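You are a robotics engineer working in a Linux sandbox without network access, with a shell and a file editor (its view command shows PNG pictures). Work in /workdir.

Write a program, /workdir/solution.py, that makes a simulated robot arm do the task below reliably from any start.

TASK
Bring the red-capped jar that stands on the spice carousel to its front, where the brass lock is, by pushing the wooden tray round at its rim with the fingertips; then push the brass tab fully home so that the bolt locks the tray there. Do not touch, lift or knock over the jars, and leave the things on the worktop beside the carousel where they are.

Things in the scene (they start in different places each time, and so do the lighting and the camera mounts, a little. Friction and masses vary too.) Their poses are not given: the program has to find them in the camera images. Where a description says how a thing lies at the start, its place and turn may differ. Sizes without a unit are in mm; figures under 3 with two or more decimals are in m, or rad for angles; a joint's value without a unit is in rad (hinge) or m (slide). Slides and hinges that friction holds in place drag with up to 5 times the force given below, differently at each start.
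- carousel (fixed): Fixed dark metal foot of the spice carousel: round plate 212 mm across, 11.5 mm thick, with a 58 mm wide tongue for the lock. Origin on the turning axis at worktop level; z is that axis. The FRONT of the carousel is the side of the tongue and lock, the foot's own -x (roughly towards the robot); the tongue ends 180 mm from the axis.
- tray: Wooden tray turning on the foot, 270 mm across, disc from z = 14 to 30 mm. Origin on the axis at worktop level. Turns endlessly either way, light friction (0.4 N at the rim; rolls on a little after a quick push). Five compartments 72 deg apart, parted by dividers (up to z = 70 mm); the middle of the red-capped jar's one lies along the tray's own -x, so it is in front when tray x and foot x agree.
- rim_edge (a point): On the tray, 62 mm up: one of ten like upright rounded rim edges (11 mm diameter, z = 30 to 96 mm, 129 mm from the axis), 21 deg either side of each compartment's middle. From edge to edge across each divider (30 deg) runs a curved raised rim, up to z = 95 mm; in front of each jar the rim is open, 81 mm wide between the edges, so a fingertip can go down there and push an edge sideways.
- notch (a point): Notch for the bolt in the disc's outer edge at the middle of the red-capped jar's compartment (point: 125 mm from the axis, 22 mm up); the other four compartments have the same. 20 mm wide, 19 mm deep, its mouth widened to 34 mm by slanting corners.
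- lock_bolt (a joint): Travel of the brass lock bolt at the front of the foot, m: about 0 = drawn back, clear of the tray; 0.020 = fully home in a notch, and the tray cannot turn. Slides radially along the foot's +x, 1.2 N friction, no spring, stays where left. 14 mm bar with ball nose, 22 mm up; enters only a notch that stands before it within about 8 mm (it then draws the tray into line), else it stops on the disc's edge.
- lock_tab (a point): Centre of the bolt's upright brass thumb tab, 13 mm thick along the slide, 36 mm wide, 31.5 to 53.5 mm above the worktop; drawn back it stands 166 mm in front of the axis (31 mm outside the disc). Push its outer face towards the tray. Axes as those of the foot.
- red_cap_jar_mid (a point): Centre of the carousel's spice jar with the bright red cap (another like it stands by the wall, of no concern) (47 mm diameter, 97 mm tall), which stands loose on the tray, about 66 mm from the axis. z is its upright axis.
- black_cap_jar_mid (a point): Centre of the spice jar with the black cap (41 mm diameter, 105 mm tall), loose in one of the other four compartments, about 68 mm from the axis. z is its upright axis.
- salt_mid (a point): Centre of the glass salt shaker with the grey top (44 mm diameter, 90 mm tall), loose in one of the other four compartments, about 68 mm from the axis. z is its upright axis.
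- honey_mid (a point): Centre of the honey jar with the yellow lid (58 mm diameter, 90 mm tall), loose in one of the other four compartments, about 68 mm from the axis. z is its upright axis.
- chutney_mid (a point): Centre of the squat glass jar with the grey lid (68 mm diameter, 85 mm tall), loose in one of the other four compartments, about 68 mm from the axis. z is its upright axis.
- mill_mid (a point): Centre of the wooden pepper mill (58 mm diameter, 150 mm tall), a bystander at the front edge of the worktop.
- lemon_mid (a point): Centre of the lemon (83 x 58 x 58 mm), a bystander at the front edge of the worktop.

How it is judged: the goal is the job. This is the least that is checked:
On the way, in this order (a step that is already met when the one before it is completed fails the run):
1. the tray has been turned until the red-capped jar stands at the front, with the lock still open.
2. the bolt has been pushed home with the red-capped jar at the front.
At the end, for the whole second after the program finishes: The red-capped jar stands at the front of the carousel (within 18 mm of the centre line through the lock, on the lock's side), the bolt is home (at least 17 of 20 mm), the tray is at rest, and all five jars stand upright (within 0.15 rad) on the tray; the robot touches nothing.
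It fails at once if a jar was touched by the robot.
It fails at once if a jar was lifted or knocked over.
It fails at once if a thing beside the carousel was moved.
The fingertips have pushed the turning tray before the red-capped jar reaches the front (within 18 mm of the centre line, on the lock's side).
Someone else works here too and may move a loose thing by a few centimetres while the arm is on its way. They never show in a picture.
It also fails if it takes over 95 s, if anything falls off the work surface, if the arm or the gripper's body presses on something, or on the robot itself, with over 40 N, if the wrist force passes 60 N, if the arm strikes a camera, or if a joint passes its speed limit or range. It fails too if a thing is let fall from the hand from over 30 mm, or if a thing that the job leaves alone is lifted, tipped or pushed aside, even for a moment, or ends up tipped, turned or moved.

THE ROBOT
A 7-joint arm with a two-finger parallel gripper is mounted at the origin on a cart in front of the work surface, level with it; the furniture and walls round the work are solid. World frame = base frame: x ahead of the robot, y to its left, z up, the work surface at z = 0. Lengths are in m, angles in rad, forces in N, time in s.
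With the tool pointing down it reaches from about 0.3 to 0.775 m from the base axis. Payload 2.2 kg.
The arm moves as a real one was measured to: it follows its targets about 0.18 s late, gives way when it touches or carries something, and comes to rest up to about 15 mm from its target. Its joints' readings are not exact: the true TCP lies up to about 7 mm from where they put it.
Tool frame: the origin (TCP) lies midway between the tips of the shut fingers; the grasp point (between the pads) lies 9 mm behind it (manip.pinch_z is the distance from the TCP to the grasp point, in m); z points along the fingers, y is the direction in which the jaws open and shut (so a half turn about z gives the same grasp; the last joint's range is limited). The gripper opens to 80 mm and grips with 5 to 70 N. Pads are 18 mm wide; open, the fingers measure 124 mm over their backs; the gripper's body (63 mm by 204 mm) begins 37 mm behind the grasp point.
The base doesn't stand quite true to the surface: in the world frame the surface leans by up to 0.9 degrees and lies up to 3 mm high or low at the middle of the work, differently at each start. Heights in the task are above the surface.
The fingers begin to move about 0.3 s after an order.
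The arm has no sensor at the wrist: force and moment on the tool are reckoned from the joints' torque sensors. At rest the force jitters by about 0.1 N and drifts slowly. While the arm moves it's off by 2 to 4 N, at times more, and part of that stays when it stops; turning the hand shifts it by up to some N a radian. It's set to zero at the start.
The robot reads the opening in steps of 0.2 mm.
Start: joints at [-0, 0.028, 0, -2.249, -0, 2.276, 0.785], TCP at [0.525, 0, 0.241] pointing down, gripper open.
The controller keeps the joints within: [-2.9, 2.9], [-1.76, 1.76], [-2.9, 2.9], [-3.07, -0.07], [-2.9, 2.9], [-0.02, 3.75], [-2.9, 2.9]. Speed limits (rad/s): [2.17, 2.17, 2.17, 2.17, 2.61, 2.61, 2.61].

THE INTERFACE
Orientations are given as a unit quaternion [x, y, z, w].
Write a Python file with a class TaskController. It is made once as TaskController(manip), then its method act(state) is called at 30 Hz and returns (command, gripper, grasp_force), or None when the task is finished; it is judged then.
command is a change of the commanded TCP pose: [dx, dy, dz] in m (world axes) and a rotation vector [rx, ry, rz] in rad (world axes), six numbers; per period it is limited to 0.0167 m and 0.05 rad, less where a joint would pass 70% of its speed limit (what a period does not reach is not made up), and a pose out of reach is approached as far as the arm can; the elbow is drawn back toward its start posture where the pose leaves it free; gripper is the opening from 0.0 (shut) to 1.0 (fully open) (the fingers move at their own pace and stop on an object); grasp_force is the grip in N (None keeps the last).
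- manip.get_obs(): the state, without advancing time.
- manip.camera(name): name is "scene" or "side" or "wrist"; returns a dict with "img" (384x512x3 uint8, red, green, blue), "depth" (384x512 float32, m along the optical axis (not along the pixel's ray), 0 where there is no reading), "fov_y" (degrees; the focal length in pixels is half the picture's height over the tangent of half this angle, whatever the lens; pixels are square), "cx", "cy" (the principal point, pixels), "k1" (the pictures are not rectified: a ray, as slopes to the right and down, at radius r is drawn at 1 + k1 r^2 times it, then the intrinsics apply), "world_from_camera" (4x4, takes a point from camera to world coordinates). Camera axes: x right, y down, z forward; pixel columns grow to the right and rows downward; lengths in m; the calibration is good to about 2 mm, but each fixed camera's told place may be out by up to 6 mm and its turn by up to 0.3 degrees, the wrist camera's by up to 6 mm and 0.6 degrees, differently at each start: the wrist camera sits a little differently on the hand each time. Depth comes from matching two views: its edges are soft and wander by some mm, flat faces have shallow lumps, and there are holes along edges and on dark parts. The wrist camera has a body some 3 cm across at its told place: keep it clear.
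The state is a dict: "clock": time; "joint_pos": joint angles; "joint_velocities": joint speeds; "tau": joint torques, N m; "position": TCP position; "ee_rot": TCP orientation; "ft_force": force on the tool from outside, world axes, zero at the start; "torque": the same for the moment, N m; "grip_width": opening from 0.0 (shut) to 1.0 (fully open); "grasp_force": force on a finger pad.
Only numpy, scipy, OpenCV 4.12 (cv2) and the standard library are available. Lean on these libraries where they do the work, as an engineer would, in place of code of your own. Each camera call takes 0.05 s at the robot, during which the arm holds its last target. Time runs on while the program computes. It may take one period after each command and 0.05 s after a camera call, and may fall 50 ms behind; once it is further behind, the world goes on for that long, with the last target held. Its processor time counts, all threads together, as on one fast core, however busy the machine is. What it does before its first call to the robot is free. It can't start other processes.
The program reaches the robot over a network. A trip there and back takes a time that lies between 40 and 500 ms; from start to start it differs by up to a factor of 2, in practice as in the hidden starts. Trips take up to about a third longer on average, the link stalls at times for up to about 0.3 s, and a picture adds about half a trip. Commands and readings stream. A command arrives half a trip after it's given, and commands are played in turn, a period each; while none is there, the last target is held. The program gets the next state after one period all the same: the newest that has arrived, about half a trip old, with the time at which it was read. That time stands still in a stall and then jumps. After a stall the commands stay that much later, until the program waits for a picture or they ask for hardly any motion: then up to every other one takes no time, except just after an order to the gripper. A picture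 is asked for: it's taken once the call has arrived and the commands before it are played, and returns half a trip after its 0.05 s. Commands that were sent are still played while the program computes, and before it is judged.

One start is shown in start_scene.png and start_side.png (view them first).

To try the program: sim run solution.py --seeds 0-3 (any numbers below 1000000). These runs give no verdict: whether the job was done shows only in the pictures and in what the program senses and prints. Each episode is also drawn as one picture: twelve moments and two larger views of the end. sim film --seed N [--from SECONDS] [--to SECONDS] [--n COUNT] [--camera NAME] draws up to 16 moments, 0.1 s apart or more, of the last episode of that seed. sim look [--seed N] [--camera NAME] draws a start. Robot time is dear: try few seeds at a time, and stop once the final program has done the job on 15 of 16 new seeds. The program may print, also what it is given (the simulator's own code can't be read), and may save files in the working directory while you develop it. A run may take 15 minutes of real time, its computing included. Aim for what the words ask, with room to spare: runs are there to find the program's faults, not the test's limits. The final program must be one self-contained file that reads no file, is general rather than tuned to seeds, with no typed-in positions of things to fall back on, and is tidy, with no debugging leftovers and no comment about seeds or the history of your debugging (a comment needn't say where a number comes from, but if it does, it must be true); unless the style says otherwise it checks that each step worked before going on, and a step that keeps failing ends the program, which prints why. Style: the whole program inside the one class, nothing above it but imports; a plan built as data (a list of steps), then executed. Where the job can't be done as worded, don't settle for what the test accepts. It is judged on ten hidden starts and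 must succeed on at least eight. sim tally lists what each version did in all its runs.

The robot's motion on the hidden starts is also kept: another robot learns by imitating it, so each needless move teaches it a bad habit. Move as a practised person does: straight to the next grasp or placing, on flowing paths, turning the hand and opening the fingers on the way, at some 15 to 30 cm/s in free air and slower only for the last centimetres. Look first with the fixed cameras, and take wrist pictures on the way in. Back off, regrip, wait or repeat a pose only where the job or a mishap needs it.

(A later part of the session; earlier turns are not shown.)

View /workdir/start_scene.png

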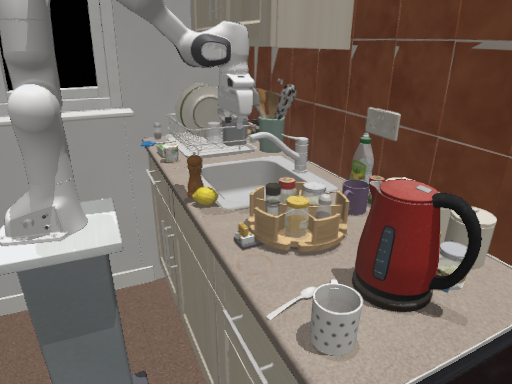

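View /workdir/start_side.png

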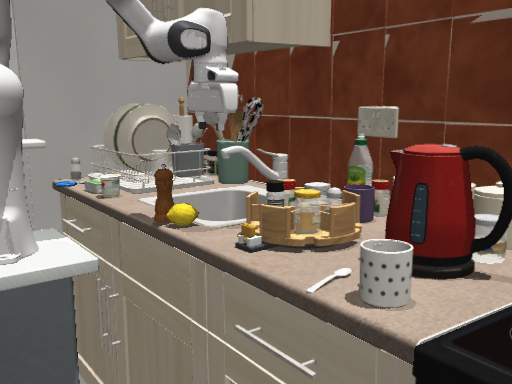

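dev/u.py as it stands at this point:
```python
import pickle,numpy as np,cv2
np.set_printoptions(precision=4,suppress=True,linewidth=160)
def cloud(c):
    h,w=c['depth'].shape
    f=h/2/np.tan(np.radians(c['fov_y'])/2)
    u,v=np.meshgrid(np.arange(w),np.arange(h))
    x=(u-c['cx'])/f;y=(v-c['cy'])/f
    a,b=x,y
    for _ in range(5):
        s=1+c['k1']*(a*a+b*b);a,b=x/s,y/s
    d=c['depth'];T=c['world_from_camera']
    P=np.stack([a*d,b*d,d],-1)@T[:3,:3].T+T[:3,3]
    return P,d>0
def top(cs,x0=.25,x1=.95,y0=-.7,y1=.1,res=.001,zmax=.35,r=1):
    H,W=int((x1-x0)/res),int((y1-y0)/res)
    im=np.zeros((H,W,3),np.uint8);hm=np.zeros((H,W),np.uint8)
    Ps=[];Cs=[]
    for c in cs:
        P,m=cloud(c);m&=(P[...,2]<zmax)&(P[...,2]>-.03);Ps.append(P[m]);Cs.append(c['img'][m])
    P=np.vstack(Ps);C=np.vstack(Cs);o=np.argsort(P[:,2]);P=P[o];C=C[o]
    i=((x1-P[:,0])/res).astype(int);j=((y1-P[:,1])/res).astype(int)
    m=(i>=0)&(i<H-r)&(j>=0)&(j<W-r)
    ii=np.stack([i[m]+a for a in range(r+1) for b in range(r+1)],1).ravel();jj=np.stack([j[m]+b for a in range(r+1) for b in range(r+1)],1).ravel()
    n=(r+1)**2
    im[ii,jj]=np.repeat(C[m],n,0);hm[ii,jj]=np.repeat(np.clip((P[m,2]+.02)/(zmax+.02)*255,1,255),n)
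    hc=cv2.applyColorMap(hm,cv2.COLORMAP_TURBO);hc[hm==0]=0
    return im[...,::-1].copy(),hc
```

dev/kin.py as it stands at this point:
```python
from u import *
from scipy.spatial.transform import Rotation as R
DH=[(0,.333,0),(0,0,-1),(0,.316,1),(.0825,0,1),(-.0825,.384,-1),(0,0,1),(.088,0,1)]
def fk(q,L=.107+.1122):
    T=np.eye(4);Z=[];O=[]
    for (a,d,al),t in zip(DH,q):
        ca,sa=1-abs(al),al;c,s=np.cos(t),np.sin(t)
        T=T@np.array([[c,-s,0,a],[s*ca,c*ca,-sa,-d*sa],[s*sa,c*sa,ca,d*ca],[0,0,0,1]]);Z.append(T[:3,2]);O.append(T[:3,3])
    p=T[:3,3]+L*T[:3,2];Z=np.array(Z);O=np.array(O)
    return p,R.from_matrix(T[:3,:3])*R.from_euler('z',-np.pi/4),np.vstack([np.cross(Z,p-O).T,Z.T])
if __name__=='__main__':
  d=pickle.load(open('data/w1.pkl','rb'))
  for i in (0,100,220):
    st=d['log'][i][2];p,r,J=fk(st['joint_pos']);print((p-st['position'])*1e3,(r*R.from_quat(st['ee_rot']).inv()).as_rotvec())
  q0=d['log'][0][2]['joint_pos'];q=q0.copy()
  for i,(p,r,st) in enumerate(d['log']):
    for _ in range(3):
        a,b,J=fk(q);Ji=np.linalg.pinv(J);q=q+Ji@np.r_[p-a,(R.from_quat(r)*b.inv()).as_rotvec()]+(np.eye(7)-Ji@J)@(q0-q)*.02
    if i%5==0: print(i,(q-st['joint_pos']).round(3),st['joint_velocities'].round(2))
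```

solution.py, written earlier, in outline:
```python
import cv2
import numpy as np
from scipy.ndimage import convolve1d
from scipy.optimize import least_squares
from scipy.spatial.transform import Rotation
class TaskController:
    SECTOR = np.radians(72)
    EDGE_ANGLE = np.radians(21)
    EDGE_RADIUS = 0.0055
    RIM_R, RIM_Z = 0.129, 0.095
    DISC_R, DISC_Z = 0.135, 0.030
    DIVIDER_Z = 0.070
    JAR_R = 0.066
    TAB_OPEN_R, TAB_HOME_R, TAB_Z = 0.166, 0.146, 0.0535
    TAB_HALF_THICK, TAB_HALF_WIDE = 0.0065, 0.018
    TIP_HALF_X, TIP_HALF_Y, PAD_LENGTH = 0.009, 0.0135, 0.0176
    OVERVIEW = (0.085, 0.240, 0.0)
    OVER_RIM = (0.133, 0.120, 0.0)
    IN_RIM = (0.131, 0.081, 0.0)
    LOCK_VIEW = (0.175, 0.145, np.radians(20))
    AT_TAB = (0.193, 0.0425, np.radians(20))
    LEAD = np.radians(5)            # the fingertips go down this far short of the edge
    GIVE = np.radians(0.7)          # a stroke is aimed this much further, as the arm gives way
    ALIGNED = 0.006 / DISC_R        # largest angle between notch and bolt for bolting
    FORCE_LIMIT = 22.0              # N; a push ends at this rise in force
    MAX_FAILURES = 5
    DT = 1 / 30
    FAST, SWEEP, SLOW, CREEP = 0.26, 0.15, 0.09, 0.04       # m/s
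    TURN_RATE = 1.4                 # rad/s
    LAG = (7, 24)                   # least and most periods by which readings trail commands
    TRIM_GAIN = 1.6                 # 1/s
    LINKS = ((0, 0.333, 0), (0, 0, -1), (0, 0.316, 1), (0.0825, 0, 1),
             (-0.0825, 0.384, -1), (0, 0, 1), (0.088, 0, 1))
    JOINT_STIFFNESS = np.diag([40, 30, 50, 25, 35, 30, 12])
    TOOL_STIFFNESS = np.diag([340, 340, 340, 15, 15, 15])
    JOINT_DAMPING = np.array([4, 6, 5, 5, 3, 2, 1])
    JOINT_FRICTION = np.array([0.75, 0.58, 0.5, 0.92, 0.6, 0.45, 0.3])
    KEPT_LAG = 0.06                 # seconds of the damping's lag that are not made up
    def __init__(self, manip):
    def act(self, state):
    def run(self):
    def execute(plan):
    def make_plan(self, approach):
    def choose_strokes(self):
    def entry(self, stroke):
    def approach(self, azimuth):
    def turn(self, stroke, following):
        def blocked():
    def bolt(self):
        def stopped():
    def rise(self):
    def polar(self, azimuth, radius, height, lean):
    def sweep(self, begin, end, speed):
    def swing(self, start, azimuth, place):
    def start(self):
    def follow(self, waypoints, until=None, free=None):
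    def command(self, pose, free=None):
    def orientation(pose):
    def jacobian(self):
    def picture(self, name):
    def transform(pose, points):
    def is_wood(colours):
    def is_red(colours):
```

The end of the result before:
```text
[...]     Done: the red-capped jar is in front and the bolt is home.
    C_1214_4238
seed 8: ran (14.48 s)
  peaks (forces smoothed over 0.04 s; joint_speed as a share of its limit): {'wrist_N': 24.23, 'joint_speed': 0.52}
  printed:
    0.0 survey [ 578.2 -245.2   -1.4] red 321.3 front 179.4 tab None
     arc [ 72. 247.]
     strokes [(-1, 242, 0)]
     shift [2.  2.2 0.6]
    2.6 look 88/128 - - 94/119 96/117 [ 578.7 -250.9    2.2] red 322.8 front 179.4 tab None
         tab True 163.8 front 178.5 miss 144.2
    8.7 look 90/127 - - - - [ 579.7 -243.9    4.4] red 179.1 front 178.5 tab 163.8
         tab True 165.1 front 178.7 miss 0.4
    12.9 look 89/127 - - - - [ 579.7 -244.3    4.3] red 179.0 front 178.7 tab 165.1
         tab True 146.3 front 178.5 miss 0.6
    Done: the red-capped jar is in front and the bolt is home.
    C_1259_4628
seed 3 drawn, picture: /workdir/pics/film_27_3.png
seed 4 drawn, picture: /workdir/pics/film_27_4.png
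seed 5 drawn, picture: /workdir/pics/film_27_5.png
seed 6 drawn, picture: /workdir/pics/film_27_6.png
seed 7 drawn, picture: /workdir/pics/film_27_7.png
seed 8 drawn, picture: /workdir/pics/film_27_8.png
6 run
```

```bash
cd /workdir; cat > dev/p2.py <<'E'
import sys
from u import *
rows=[]
for f in sys.argv[1:]:
    d=pickle.load(open(f,'rb'));p=[x['img'][...,::-1] for x in d['pics']]
    z=lambda im:cv2.resize(im[140:290,180:380],(512,384),interpolation=cv2.INTER_CUBIC)
    rows.append(np.hstack([z(p[1]),z(p[-1]),p[3],p[4]]))
    P,m=cloud(d['pics'][4]);h=cv2.cvtColor(d['pics'][4]['img'],cv2.COLOR_RGB2HSV)[m&(abs(P[...,2]-.13)<.008)&(d['pics'][4]['depth']>.118)];h=h[h[:,0]<20];print(np.percentile(h,[10,50,90],axis=0).ravel())
cv2.imwrite('a.png',np.vstack(rows))
E
python dev/p2.py data/C_1366* data/C_1539* data/C_1454* data/C_1214*
```

View /workdir/a.png

```text
[  3.  88.  94.  10. 104. 247.  13. 200. 249.]
[  6.  79. 105.  11.  98. 237.  15. 157. 238.]
[ 12.  70. 249.  15.  86. 250.  19. 108. 250.]
[  4.  92.  73.   9. 110. 244.  12. 191. 246.]
```

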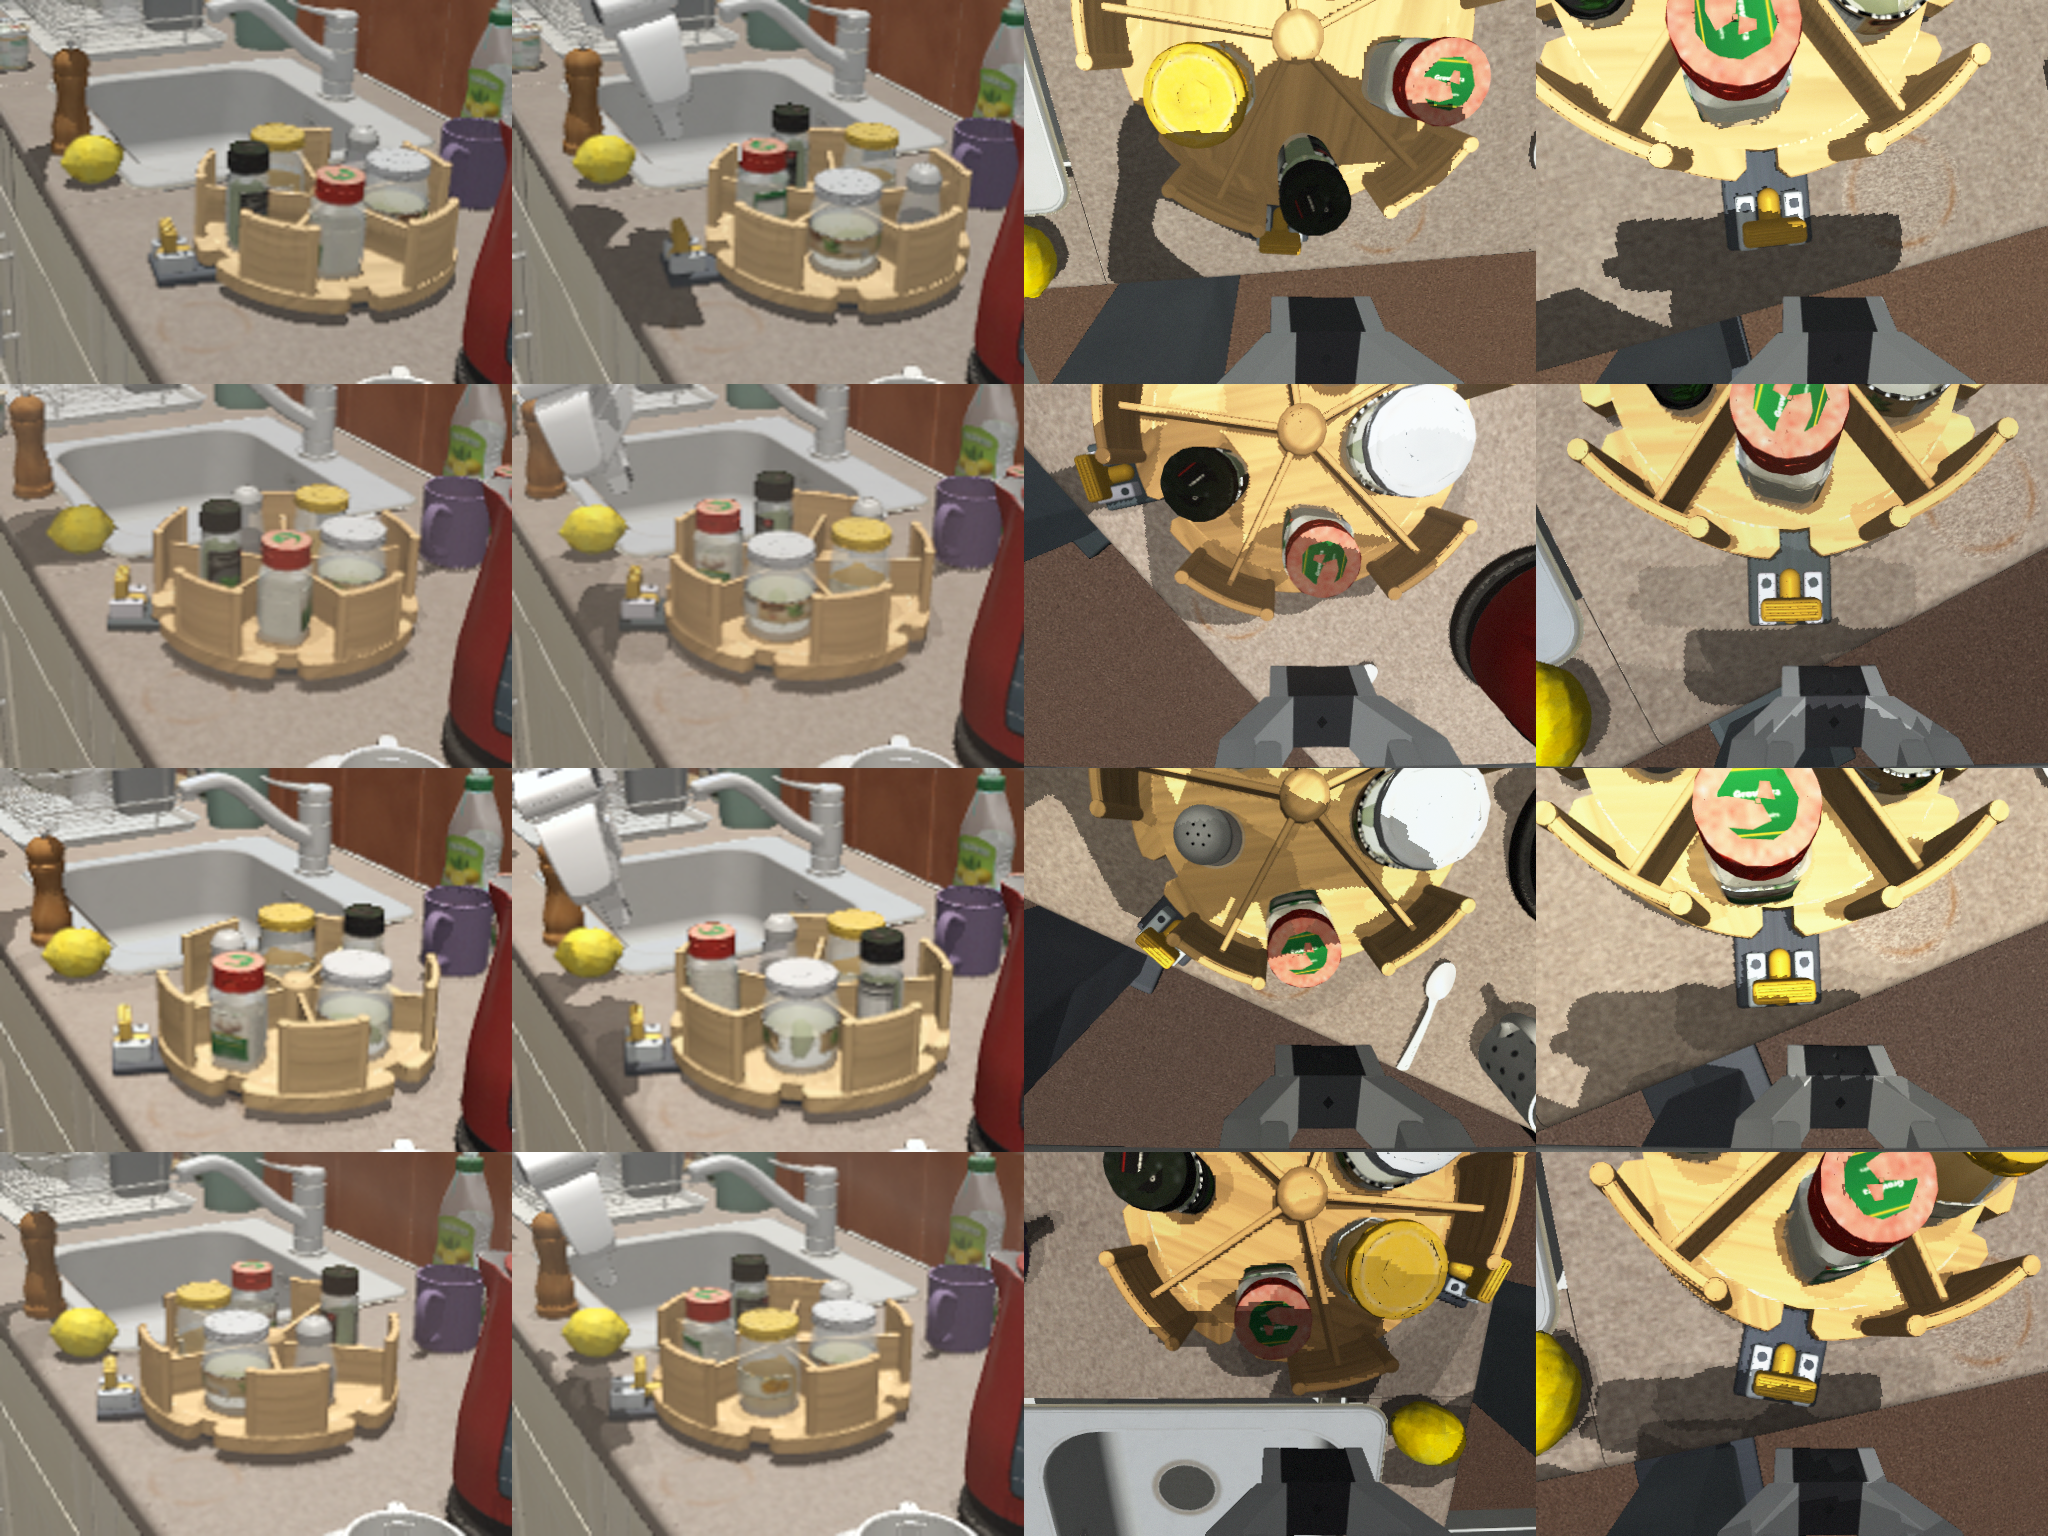

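```bash
cd /workdir; cat > dev/tilt.py <<'E'
import sys,glob
from u import *
def plane(P):
    c=P.mean(0);A=np.c_[P[:,:2]-c[:2],np.ones(len(P))];m=np.ones(len(P),bool)
    for t in(.006,.003,.002):
        k=np.linalg.lstsq(A[m],P[m,2],rcond=None)[0];m=abs(A@k-P[:,2])<t
    return np.degrees(k[:2]).round(2)
for f in sorted(glob.glob('data/[BC]_*')):
    d=pickle.load(open(f,'rb'));c=d['looks'][0][1];o=[]
    for p in d['pics'][1:3]:
        P,m=cloud(p);P=P[m];P=P[(abs(P[:,2])<.02)&(P[:,0]>.4)&(P[:,0]<.8)&(P[:,1]<-.15)&(P[:,1]>-.8)];o.append(plane(P))
    print(f,'fixed',*o)
    for p,l in list(zip([p for p in d['pics'][3:] if p['name']=='wrist'],d['looks']))[:3]:
        P,m=cloud(p);P=P[m];r=np.hypot(*(P[:,:2]-l[1][:2]).T);h=P[:,2]-l[1][2];q=P[(r<.13)&(abs(h-.03)<.012)];h0=np.median(q[:,2])
        ps=d['log'][l[0]-1]['pose']
        print('    z %.2f az %3.0f'%(ps[2],np.degrees(ps[3])+180),'disc',plane(q[abs(q[:,2]-h0)<.006]),'top',plane(P[(r>.14)&(r<.22)&(abs(P[:,2]-h0+.03)<.007)&(P[:,1]<-.12)]),(l[1]*1e3).round(1))
E
python dev/tilt.py
```

```text
data/B_1326_4369.pkl fixed [0.06 0.89] [0.07 1.01]
    z 0.24 az 203 disc [ 0.48 -0.92] top [ 0.52 -0.95] [ 564.4 -263.5    1.7]
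    z 0.15 az 155 disc [ 0.58 -0.26] top [ 0.75 -0.27] [ 565.4 -257.7    2.8]
    z 0.15 az 154 disc [ 0.64 -0.2 ] top [ 0.81 -0.2 ] [ 565.4 -256.9    3. ]
data/B_1385_4347.pkl fixed [-0.21  0.74] [-0.12  1.2 ]
    z 0.24 az 114 disc [ 0.6  -0.44] top [ 0.62 -0.35] [ 550.  -337.1    7.2]
    z 0.16 az 151 disc [0.55 0.05] top [0.54 0.13] [ 550.2 -330.8    6.7]
    z 0.16 az 152 disc [0.61 0.03] top [0.55 0.15] [ 550.4 -330.5    6.7]
data/B_1601_4477.pkl fixed [-0.63  0.14] [-1.11  0.44]
    z 0.24 az 186 disc [-0.63 -1.12] top [-0.61 -1.13] [ 558.1 -256.8    2.3]
    z 0.12 az 195 disc [-0.53 -1.01] top [-0.4  -1.03] [ 558.6 -253.6    2.9]
    z 0.15 az 184 disc [-0.43 -0.74] top [-0.33 -0.72] [ 559.5 -250.7    3.4]
data/C_1214_4238.pkl fixed [0.38 0.83] [0.78 1.18]
    z 0.24 az  77 disc [ 0.52 -0.03] top [ 0.72 -0.05] [ 557.5 -292.9    4.8]
    z 0.15 az 159 disc [ 0.59 -0.14] top [ 0.64 -0.13] [ 558.3 -285.8    3.6]
    z 0.15 az 159 disc [ 0.62 -0.17] top [ 0.6  -0.12] [ 558.2 -285.6    3.6]
data/C_1259_4628.pkl fixed [-0.18 -0.18] [-0.33 -0.18]
    z 0.24 az 242 disc [ 0.14 -1.74] top [ 0.16 -1.7 ] [ 578.7 -250.9    2.2]
    z 0.15 az 179 disc [ 0.2  -0.99] top [ 0.23 -0.99] [ 579.7 -243.9    4.4]
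    z 0.15 az 179 disc [ 0.21 -0.99] top [ 0.24 -1.  ] [ 579.7 -244.3    4.3]
data/C_1366_4400.pkl fixed [0.95 0.2 ] [1.08 0.84]
    z 0.23 az 176 disc [ 0.83 -0.74] top [ 0.86 -0.77] [ 586.2 -320.8    0.7]
    z 0.15 az 171 disc [ 1.26 -0.26] top [ 1.22 -0.25] [ 587.9 -314.2    0.5]
    z 0.24 az 172 disc [ 0.86 -0.87] top [ 0.86 -0.77] [ 586.1 -320.9    0.3]
data/C_1454_4286.pkl fixed [0.04 0.92] [0.1  1.43]
    z 0.24 az 208 disc [ 0.16 -0.7 ] top [ 0.05 -0.71] [ 553.7 -347.3   -0.9]
    z 0.14 az 161 disc [ 0.48 -0.06] top [ 0.55 -0.05] [ 556.5 -340.2    1.7]
    z 0.24 az 161 disc [ 0.15 -0.75] top [ 0.11 -0.61] [ 554.5 -347.5    0.1]
data/C_1539_4727.pkl fixed [-0.73 -0.17] [-1.01  0.43]
    z 0.24 az 236 disc [-0.57 -1.67] top [-0.62 -1.62] [ 564.6 -309.     6.2]
    z 0.15 az 155 disc [-0.1  -0.75] top [-0.08 -0.73] [ 569.7 -302.6    8.7]
    z 0.25 az 155 disc [-0.29 -1.31] top [-0.41 -1.15] [ 568.1 -309.3    7. ]
data/C_1611_4692.pkl fixed [-0.39  0.18] [-0.22  0.09]
    z 0.24 az 218 disc [-0.63 -1.17] top [-0.63 -1.16] [ 594.8 -266.2    4.6]
    z 0.15 az 165 disc [-0.2  -0.32] top [-0.17 -0.33] [ 597.6 -258.4    6.9]
    z 0.15 az 165 disc [-0.19 -0.34] top [-0.2  -0.33] [ 597.4 -258.5    6.8]
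```

```bash
cd /workdir; cat > dev/cal.py <<'E'
import sys,glob;sys.path.insert(0,'.')
from kin import *
from solution import TaskController as TC
from scipy.optimize import least_squares
def plane(P):
    c=P.mean(0);A=np.c_[P[:,:2]-c[:2],np.ones(len(P))];m=np.ones(len(P),bool)
    for t in(.006,.003,.002):
        k=np.linalg.lstsq(A[m],P[m,2],rcond=None)[0];m=abs(A@k-P[:,2])<t
    return k,c
class M:
    def camera(s,n): return s.p[n]
    def get_obs(s): return s.st
obs=[];ids={}
for f in sorted(glob.glob('data/[ABC]_*')+glob.glob('data/w?.pkl')):
    d=pickle.load(open(f,'rb'));w='/w' in f
    m=M();m.p={p['name']:p for p in d['pics'][:3]};t=TC(m);m.st=t.state=d['log'][0][2] if w else d['log'][0]['st'];t.start();t.survey()
    key=ids.setdefault(round(m.p['scene']['world_from_camera'][0,3],4),len(ids))
    for n,p in enumerate([p for p in d['pics'][3:] if p['name']=='wrist'][:5 if w else 3 if 'A_' not in f else 2]):
        if w: q=p['st']['joint_pos']
        else: q=d['log'][min(p['i']+1,len(d['log'])-1)]['st']['joint_pos'];t.red=d['looks'][n][2]
        if 'A_' in f and n==0: continue
        m.p['wrist']=p;g=t.look()
        try:
            while 1: next(g)
        except StopIteration as e: P,C=e.value
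        T=p['world_from_camera']@np.linalg.inv(t.mount)
        for _ in range(3):
            a,b,J=fk(q);q=q+np.linalg.pinv(J,rcond=.02)@np.r_[T[:3,3]-a,(R.from_matrix(T[:3,:3])*b.inv()).as_rotvec()]
        r,a,h=t.cylindrical(P);k,c=plane(P[(r<.13)&(abs(h-.03)<.006)])
        z=k[2]+k[:2]@(t.centre[:2]-c[:2])
        tab=t.find_tab(P,C)
        obs.append(dict(f=f,s=key,J=J,T=T,c=np.r_[t.centre[:2],z+.06],k=k[:2],front=t.front if tab else None))
pickle.dump((obs,len(ids)),open('data/obs.pkl','wb'))
E
cat > dev/cal2.py <<'E'
from kin import *
from scipy.optimize import least_squares
obs,n=pickle.load(open('data/obs.pkl','rb'));print(len(obs),n)
def res(x,prior,show=False):
    d=x[:7];b=x[7:10];S=x[10:].reshape(n,9);o=[]
    for e in obs:
        s=S[e['s']];v=e['J']@d;w=v[3:]+e['T'][:3,:3]@s[6:9]
        X=e['c']+v[:3]+np.cross(w,e['c']-e['T'][:3,3])+e['T'][:3,:3]@b
        k=e['k']+[-w[1],w[0]]
        o.append(np.r_[(X-s[:3])*1e3,(k-s[3:5])/.002,0 if e['front'] is None else (e['front']+w[2]-s[5])/.008])
    o=np.array(o)
    if show: print('rms',o.std(0));return o
    return np.r_[o.ravel(),d/prior,b/.002,S[:,6:].ravel()/.005,S[:,3:5].ravel()/.009]
for prior in(1e-6,.02):
    x0=np.zeros(10+9*n)
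    for e in obs: x0[10+9*e['s']:][:3]=e['c'];x0[10+9*e['s']+5]=e['front'] or 3
    r=least_squares(res,x0,args=(prior,),x_scale='jac');print(r.x[:7],r.x[7:10]*1e3,r.cost);o=res(r.x,prior,True)
print(np.sqrt(np.diag(np.linalg.inv(r.jac.T@r.jac)))[:10])
print(np.degrees(r.x[10:].reshape(n,9)[:,[3,4,6,7,8]]).round(2))
for e,a in zip(obs,o): print(e['f'],e['T'][:3,3].round(2),a.round(1),((e['J']@r.x[:7])[:3]*1e3).round(1))
E
OMP_NUM_THREADS=1 python dev/cal.py; python dev/cal2.py
```

```text
50 9
[ 0.  0.  0. -0.  0. -0. -0.] [-0.1104  2.3857  3.97  ] 297.45148815288985
rms [0.8431 2.2197 1.3277 1.0133 1.2772 0.4396]
[-0.0023  0.0027  0.0044 -0.0015  0.0189 -0.0095 -0.0085] [-0.6325  0.1308  2.6339] 38.2562388857692
rms [0.3828 0.4302 0.2216 0.5415 0.3629 0.4641]
[0.0194 0.0023 0.0041 0.0023 0.001  0.0012 0.003  0.0004 0.0004 0.0011]
[[ 0.2   0.47  0.25  0.04 -0.15]
 [ 0.09  0.38 -0.35  0.16 -0.02]
 [-0.65 -0.1  -0.09  0.19  0.14]
 [ 0.39  0.74  0.27  0.27  0.13]
 [-0.17 -0.21  0.22  0.17 -0.08]
 [ 0.91  0.17 -0.2   0.21 -0.02]
 [ 0.05  0.61  0.11  0.04 -0.1 ]
 [-0.48 -0.27 -0.04  0.17  0.05]
 [-0.55  0.11 -0.1   0.25  0.02]]
data/A_1326_4369.pkl [ 0.42 -0.2   0.14] [ 0.2 -0.3 -0.  -0.4  0.2 -0. ] [-2.7 -0.1 -2.9]
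data/A_1385_4347.pkl [ 0.39 -0.27  0.16] [-0.5 -0.3 -0.1  0.6  0.1 -0.2] [-2.   2.7 -3.5]
data/A_1601_4477.pkl [ 0.42 -0.27  0.13] [ 0.  -0.2  0.1 -0.2 -0.1 -0.2] [-1.6  3.3 -3. ]
data/B_1326_4369.pkl [ 0.48 -0.27  0.24] [ 0.4 -0.3 -0.  -0.6 -0.4  0.7] [-1.   4.3 -3.1]
data/B_1326_4369.pkl [ 0.42 -0.19  0.15] [ 0.3 -0.2 -0.1 -0.4  0.3 -0.1] [-2.7  1.3 -3.1]
data/B_1326_4369.pkl [ 0.41 -0.18  0.15] [ 0.3  0.  -0.1 -0.1  0.1 -0.3] [-2.8  0.9 -3.2]
data/B_1385_4347.pkl [ 0.51 -0.25  0.24] [ 0.7  0.2  0.4 -0.3  0.  -0.4] [-1.1  4.4 -3.1]
data/B_1385_4347.pkl [ 0.4  -0.26  0.15] [ 0.4  0.2 -0.2  0.1  0.1  0.1] [-2.5  1.7 -3.3]
data/B_1385_4347.pkl [ 0.4  -0.25  0.15] [ 0.5  0.5 -0.2  0.4 -0.3  0.7] [-2.5  1.6 -3.3]
data/B_1601_4477.pkl [ 0.47 -0.26  0.24] [-0.2  0.  -0.4 -1.1 -0.1  0.2] [-1.1  4.2 -3. ]
data/B_1601_4477.pkl [ 0.43 -0.28  0.12] [ 0.3 -0.2  0.3 -0.  -0.   0.8] [-1.7  3.6 -2.8]
data/B_1601_4477.pkl [ 0.39 -0.26  0.15] [ 0.5 -0.   0.1 -0.7 -0.1 -0.5] [-2.6  1.6 -3.2]
data/C_1214_4238.pkl [ 0.56 -0.2   0.24] [ 0.2 -0.3  0.3 -0.1  0.8 -0.5] [-1.5  4.4 -3.3]
data/C_1214_4238.pkl [ 0.39 -0.23  0.15] [-0.1  0.  -0.1 -0.1 -0.1  0.1] [-2.8  1.1 -3.3]
data/C_1214_4238.pkl [ 0.4  -0.23  0.15] [-0.1  0.2 -0.1  0.4 -0.3  0.4] [-2.8  1.2 -3.3]
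data/C_1259_4628.pkl [ 0.54 -0.32  0.24] [ 0.3  0.4 -0.   0.2 -0.2  0.3] [-0.5  4.7 -3.3]
data/C_1259_4628.pkl [ 0.4  -0.25  0.14] [-0.2 -0.1  0.  -0.1 -0.   0.1] [-2.8  1.1 -3.3]
data/C_1259_4628.pkl [ 0.41 -0.24  0.15] [-0.1 -0.4 -0.  -0.1  0.1 -0.4] [-2.7  1.1 -3.4]
data/C_1366_4400.pkl [ 0.5  -0.31  0.23] [ 0.1  0.1 -0.  -0.7  0.3 -0.6] [-0.6  4.5 -3.2]
data/C_1366_4400.pkl [ 0.41 -0.3   0.14] [ 0.3  0.3 -0.1  0.6  0.3  0.2] [-2.5  1.6 -3.5]
data/C_1366_4400.pkl [ 0.49 -0.3   0.24] [-0.   0.3  0.1 -0.6 -0.8 -0.3] [-0.6  4.6 -3.1]
data/C_1454_4286.pkl [ 0.47 -0.38  0.24] [-0.  -0.1 -0.   0.4  0.1  0.4] [ 0.1  4.6 -3.3]
data/C_1454_4286.pkl [ 0.38 -0.29  0.14] [ 0.2  0.3  0.  -0.4  0.9 -0.3] [-2.6  1.6 -3.4]
data/C_1454_4286.pkl [ 0.47 -0.31  0.24] [-0.2 -0.2  0.   0.  -0.8 -0.1] [-0.6  4.5 -3.1]
data/C_1539_4727.pkl [ 0.51 -0.37  0.24] [-0.9  0.8 -0.1  0.  -0.3  0.7] [-0.   4.8 -3.4]
data/C_1539_4727.pkl [ 0.4  -0.23  0.15] [ 0.3 -0.7  0.1 -0.5  0.3 -0.9] [-2.7  1.  -3.3]
data/C_1539_4727.pkl [ 0.48 -0.26  0.25] [ 0.5 -0.1  0.   0.2 -0.1  0.2] [-1.   4.4 -3. ]
data/C_1611_4692.pkl [ 0.53 -0.31  0.24] [-0.2 -0.1  0.1 -0.2 -0.1  0.7] [-0.6  4.6 -3.3]
data/C_1611_4692.pkl [ 0.43 -0.22  0.15] [ 0.2  0.1 -0.  -0.2  0.1 -0.3] [-2.8  1.  -3.4]
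data/C_1611_4692.pkl [ 0.43 -0.21  0.16] [ 0.   0.1 -0.1  0.2  0.  -0.3] [-2.7  1.  -3.4]
data/w0.pkl [ 0.51 -0.26  0.26] [-0.   0.2  0.5 -0.1 -0.  -0.1] [-1.9  2.5 -3.7]
data/w0.pkl [ 0.51 -0.26  0.26] [-0.1  0.2  0.5 -0.2  0.1 -0.3] [-1.9  2.5 -3.7]
data/w0.pkl [ 0.5  -0.21  0.16] [ 0.  -0.3 -0.2  0.   0.3 -1.2] [-2.6  2.2 -3.2]
data/w0.pkl [ 0.43 -0.37  0.16] [ 0.2 -1.4 -0.3 -0.9  0.2  0.8] [-0.2  4.1 -2.9]
data/w0.pkl [ 0.36 -0.26  0.13] [-1.2  0.7 -0.3  0.5 -0.4  0.7] [-1.9  3.  -3.3]
data/w1.pkl [ 0.56 -0.24  0.26] [-0.  -0.1  0.2  0.1  0.1  0. ] [-2.   2.7 -3.9]
data/w1.pkl [ 0.56 -0.24  0.26] [ 0.  -0.3  0.2  0.2  0.1  0.4] [-2.   2.7 -3.9]
data/w1.pkl [ 0.55 -0.2   0.16] [-0.2 -0.8 -0.2  0.   0.6  0. ] [-2.6  2.4 -3.5]
data/w1.pkl [ 0.48 -0.36  0.16] [ 0.3 -0.8 -0.   0.1  0.   0.1] [-0.4  4.2 -2.9]
data/w1.pkl [ 0.41 -0.25  0.13] [-0.5  1.3 -0.1  0.6 -0.4  0.3] [-2.3  2.7 -3.4]
data/w2.pkl [ 0.53 -0.18  0.26] [-0.2 -0.1 -0.4 -0.1  0.1 -0. ] [-2.4  2.3 -3.6]
data/w2.pkl [ 0.53 -0.18  0.26] [-0.3 -0.1 -0.4  0.1  0.4 -0.1] [-2.4  2.3 -3.6]
data/w2.pkl [ 0.51 -0.13  0.16] [ 0.3 -0.2  0.1 -0.2  0.1  0. ] [-2.9  1.8 -3.1]
data/w2.pkl [ 0.45 -0.29  0.16] [ 0.  -0.   0.1  0.3  0.4 -0. ] [-1.1  3.7 -3. ]
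data/w2.pkl [ 0.38 -0.18  0.13] [-0.5  0.8  0.6  1.6 -0.7 -0.1] [-3.1  1.6 -3.3]
data/w3.pkl [ 0.53 -0.17  0.26] [ 0.3  0.1  0.  -0.3  0.3  0. ] [-2.4  2.3 -3.7]
data/w3.pkl [ 0.53 -0.18  0.26] [ 0.   0.3  0.  -0.3  0.4  0.1] [-2.4  2.3 -3.7]
data/w3.pkl [ 0.52 -0.13  0.16] [-0.7  0.3 -0.  -0.  -0.  -1. ] [-2.9  1.9 -3.2]
data/w3.pkl [ 0.45 -0.28  0.16] [ 0.2  0.1 -0.1  0.1  0.3  1. ] [-1.2  3.6 -3. ]
data/w3.pkl [ 0.38 -0.17  0.13] [-0.9 -0.1  0.4  2.2 -0.9 -0.4] [-3.1  1.5 -3.3]
```

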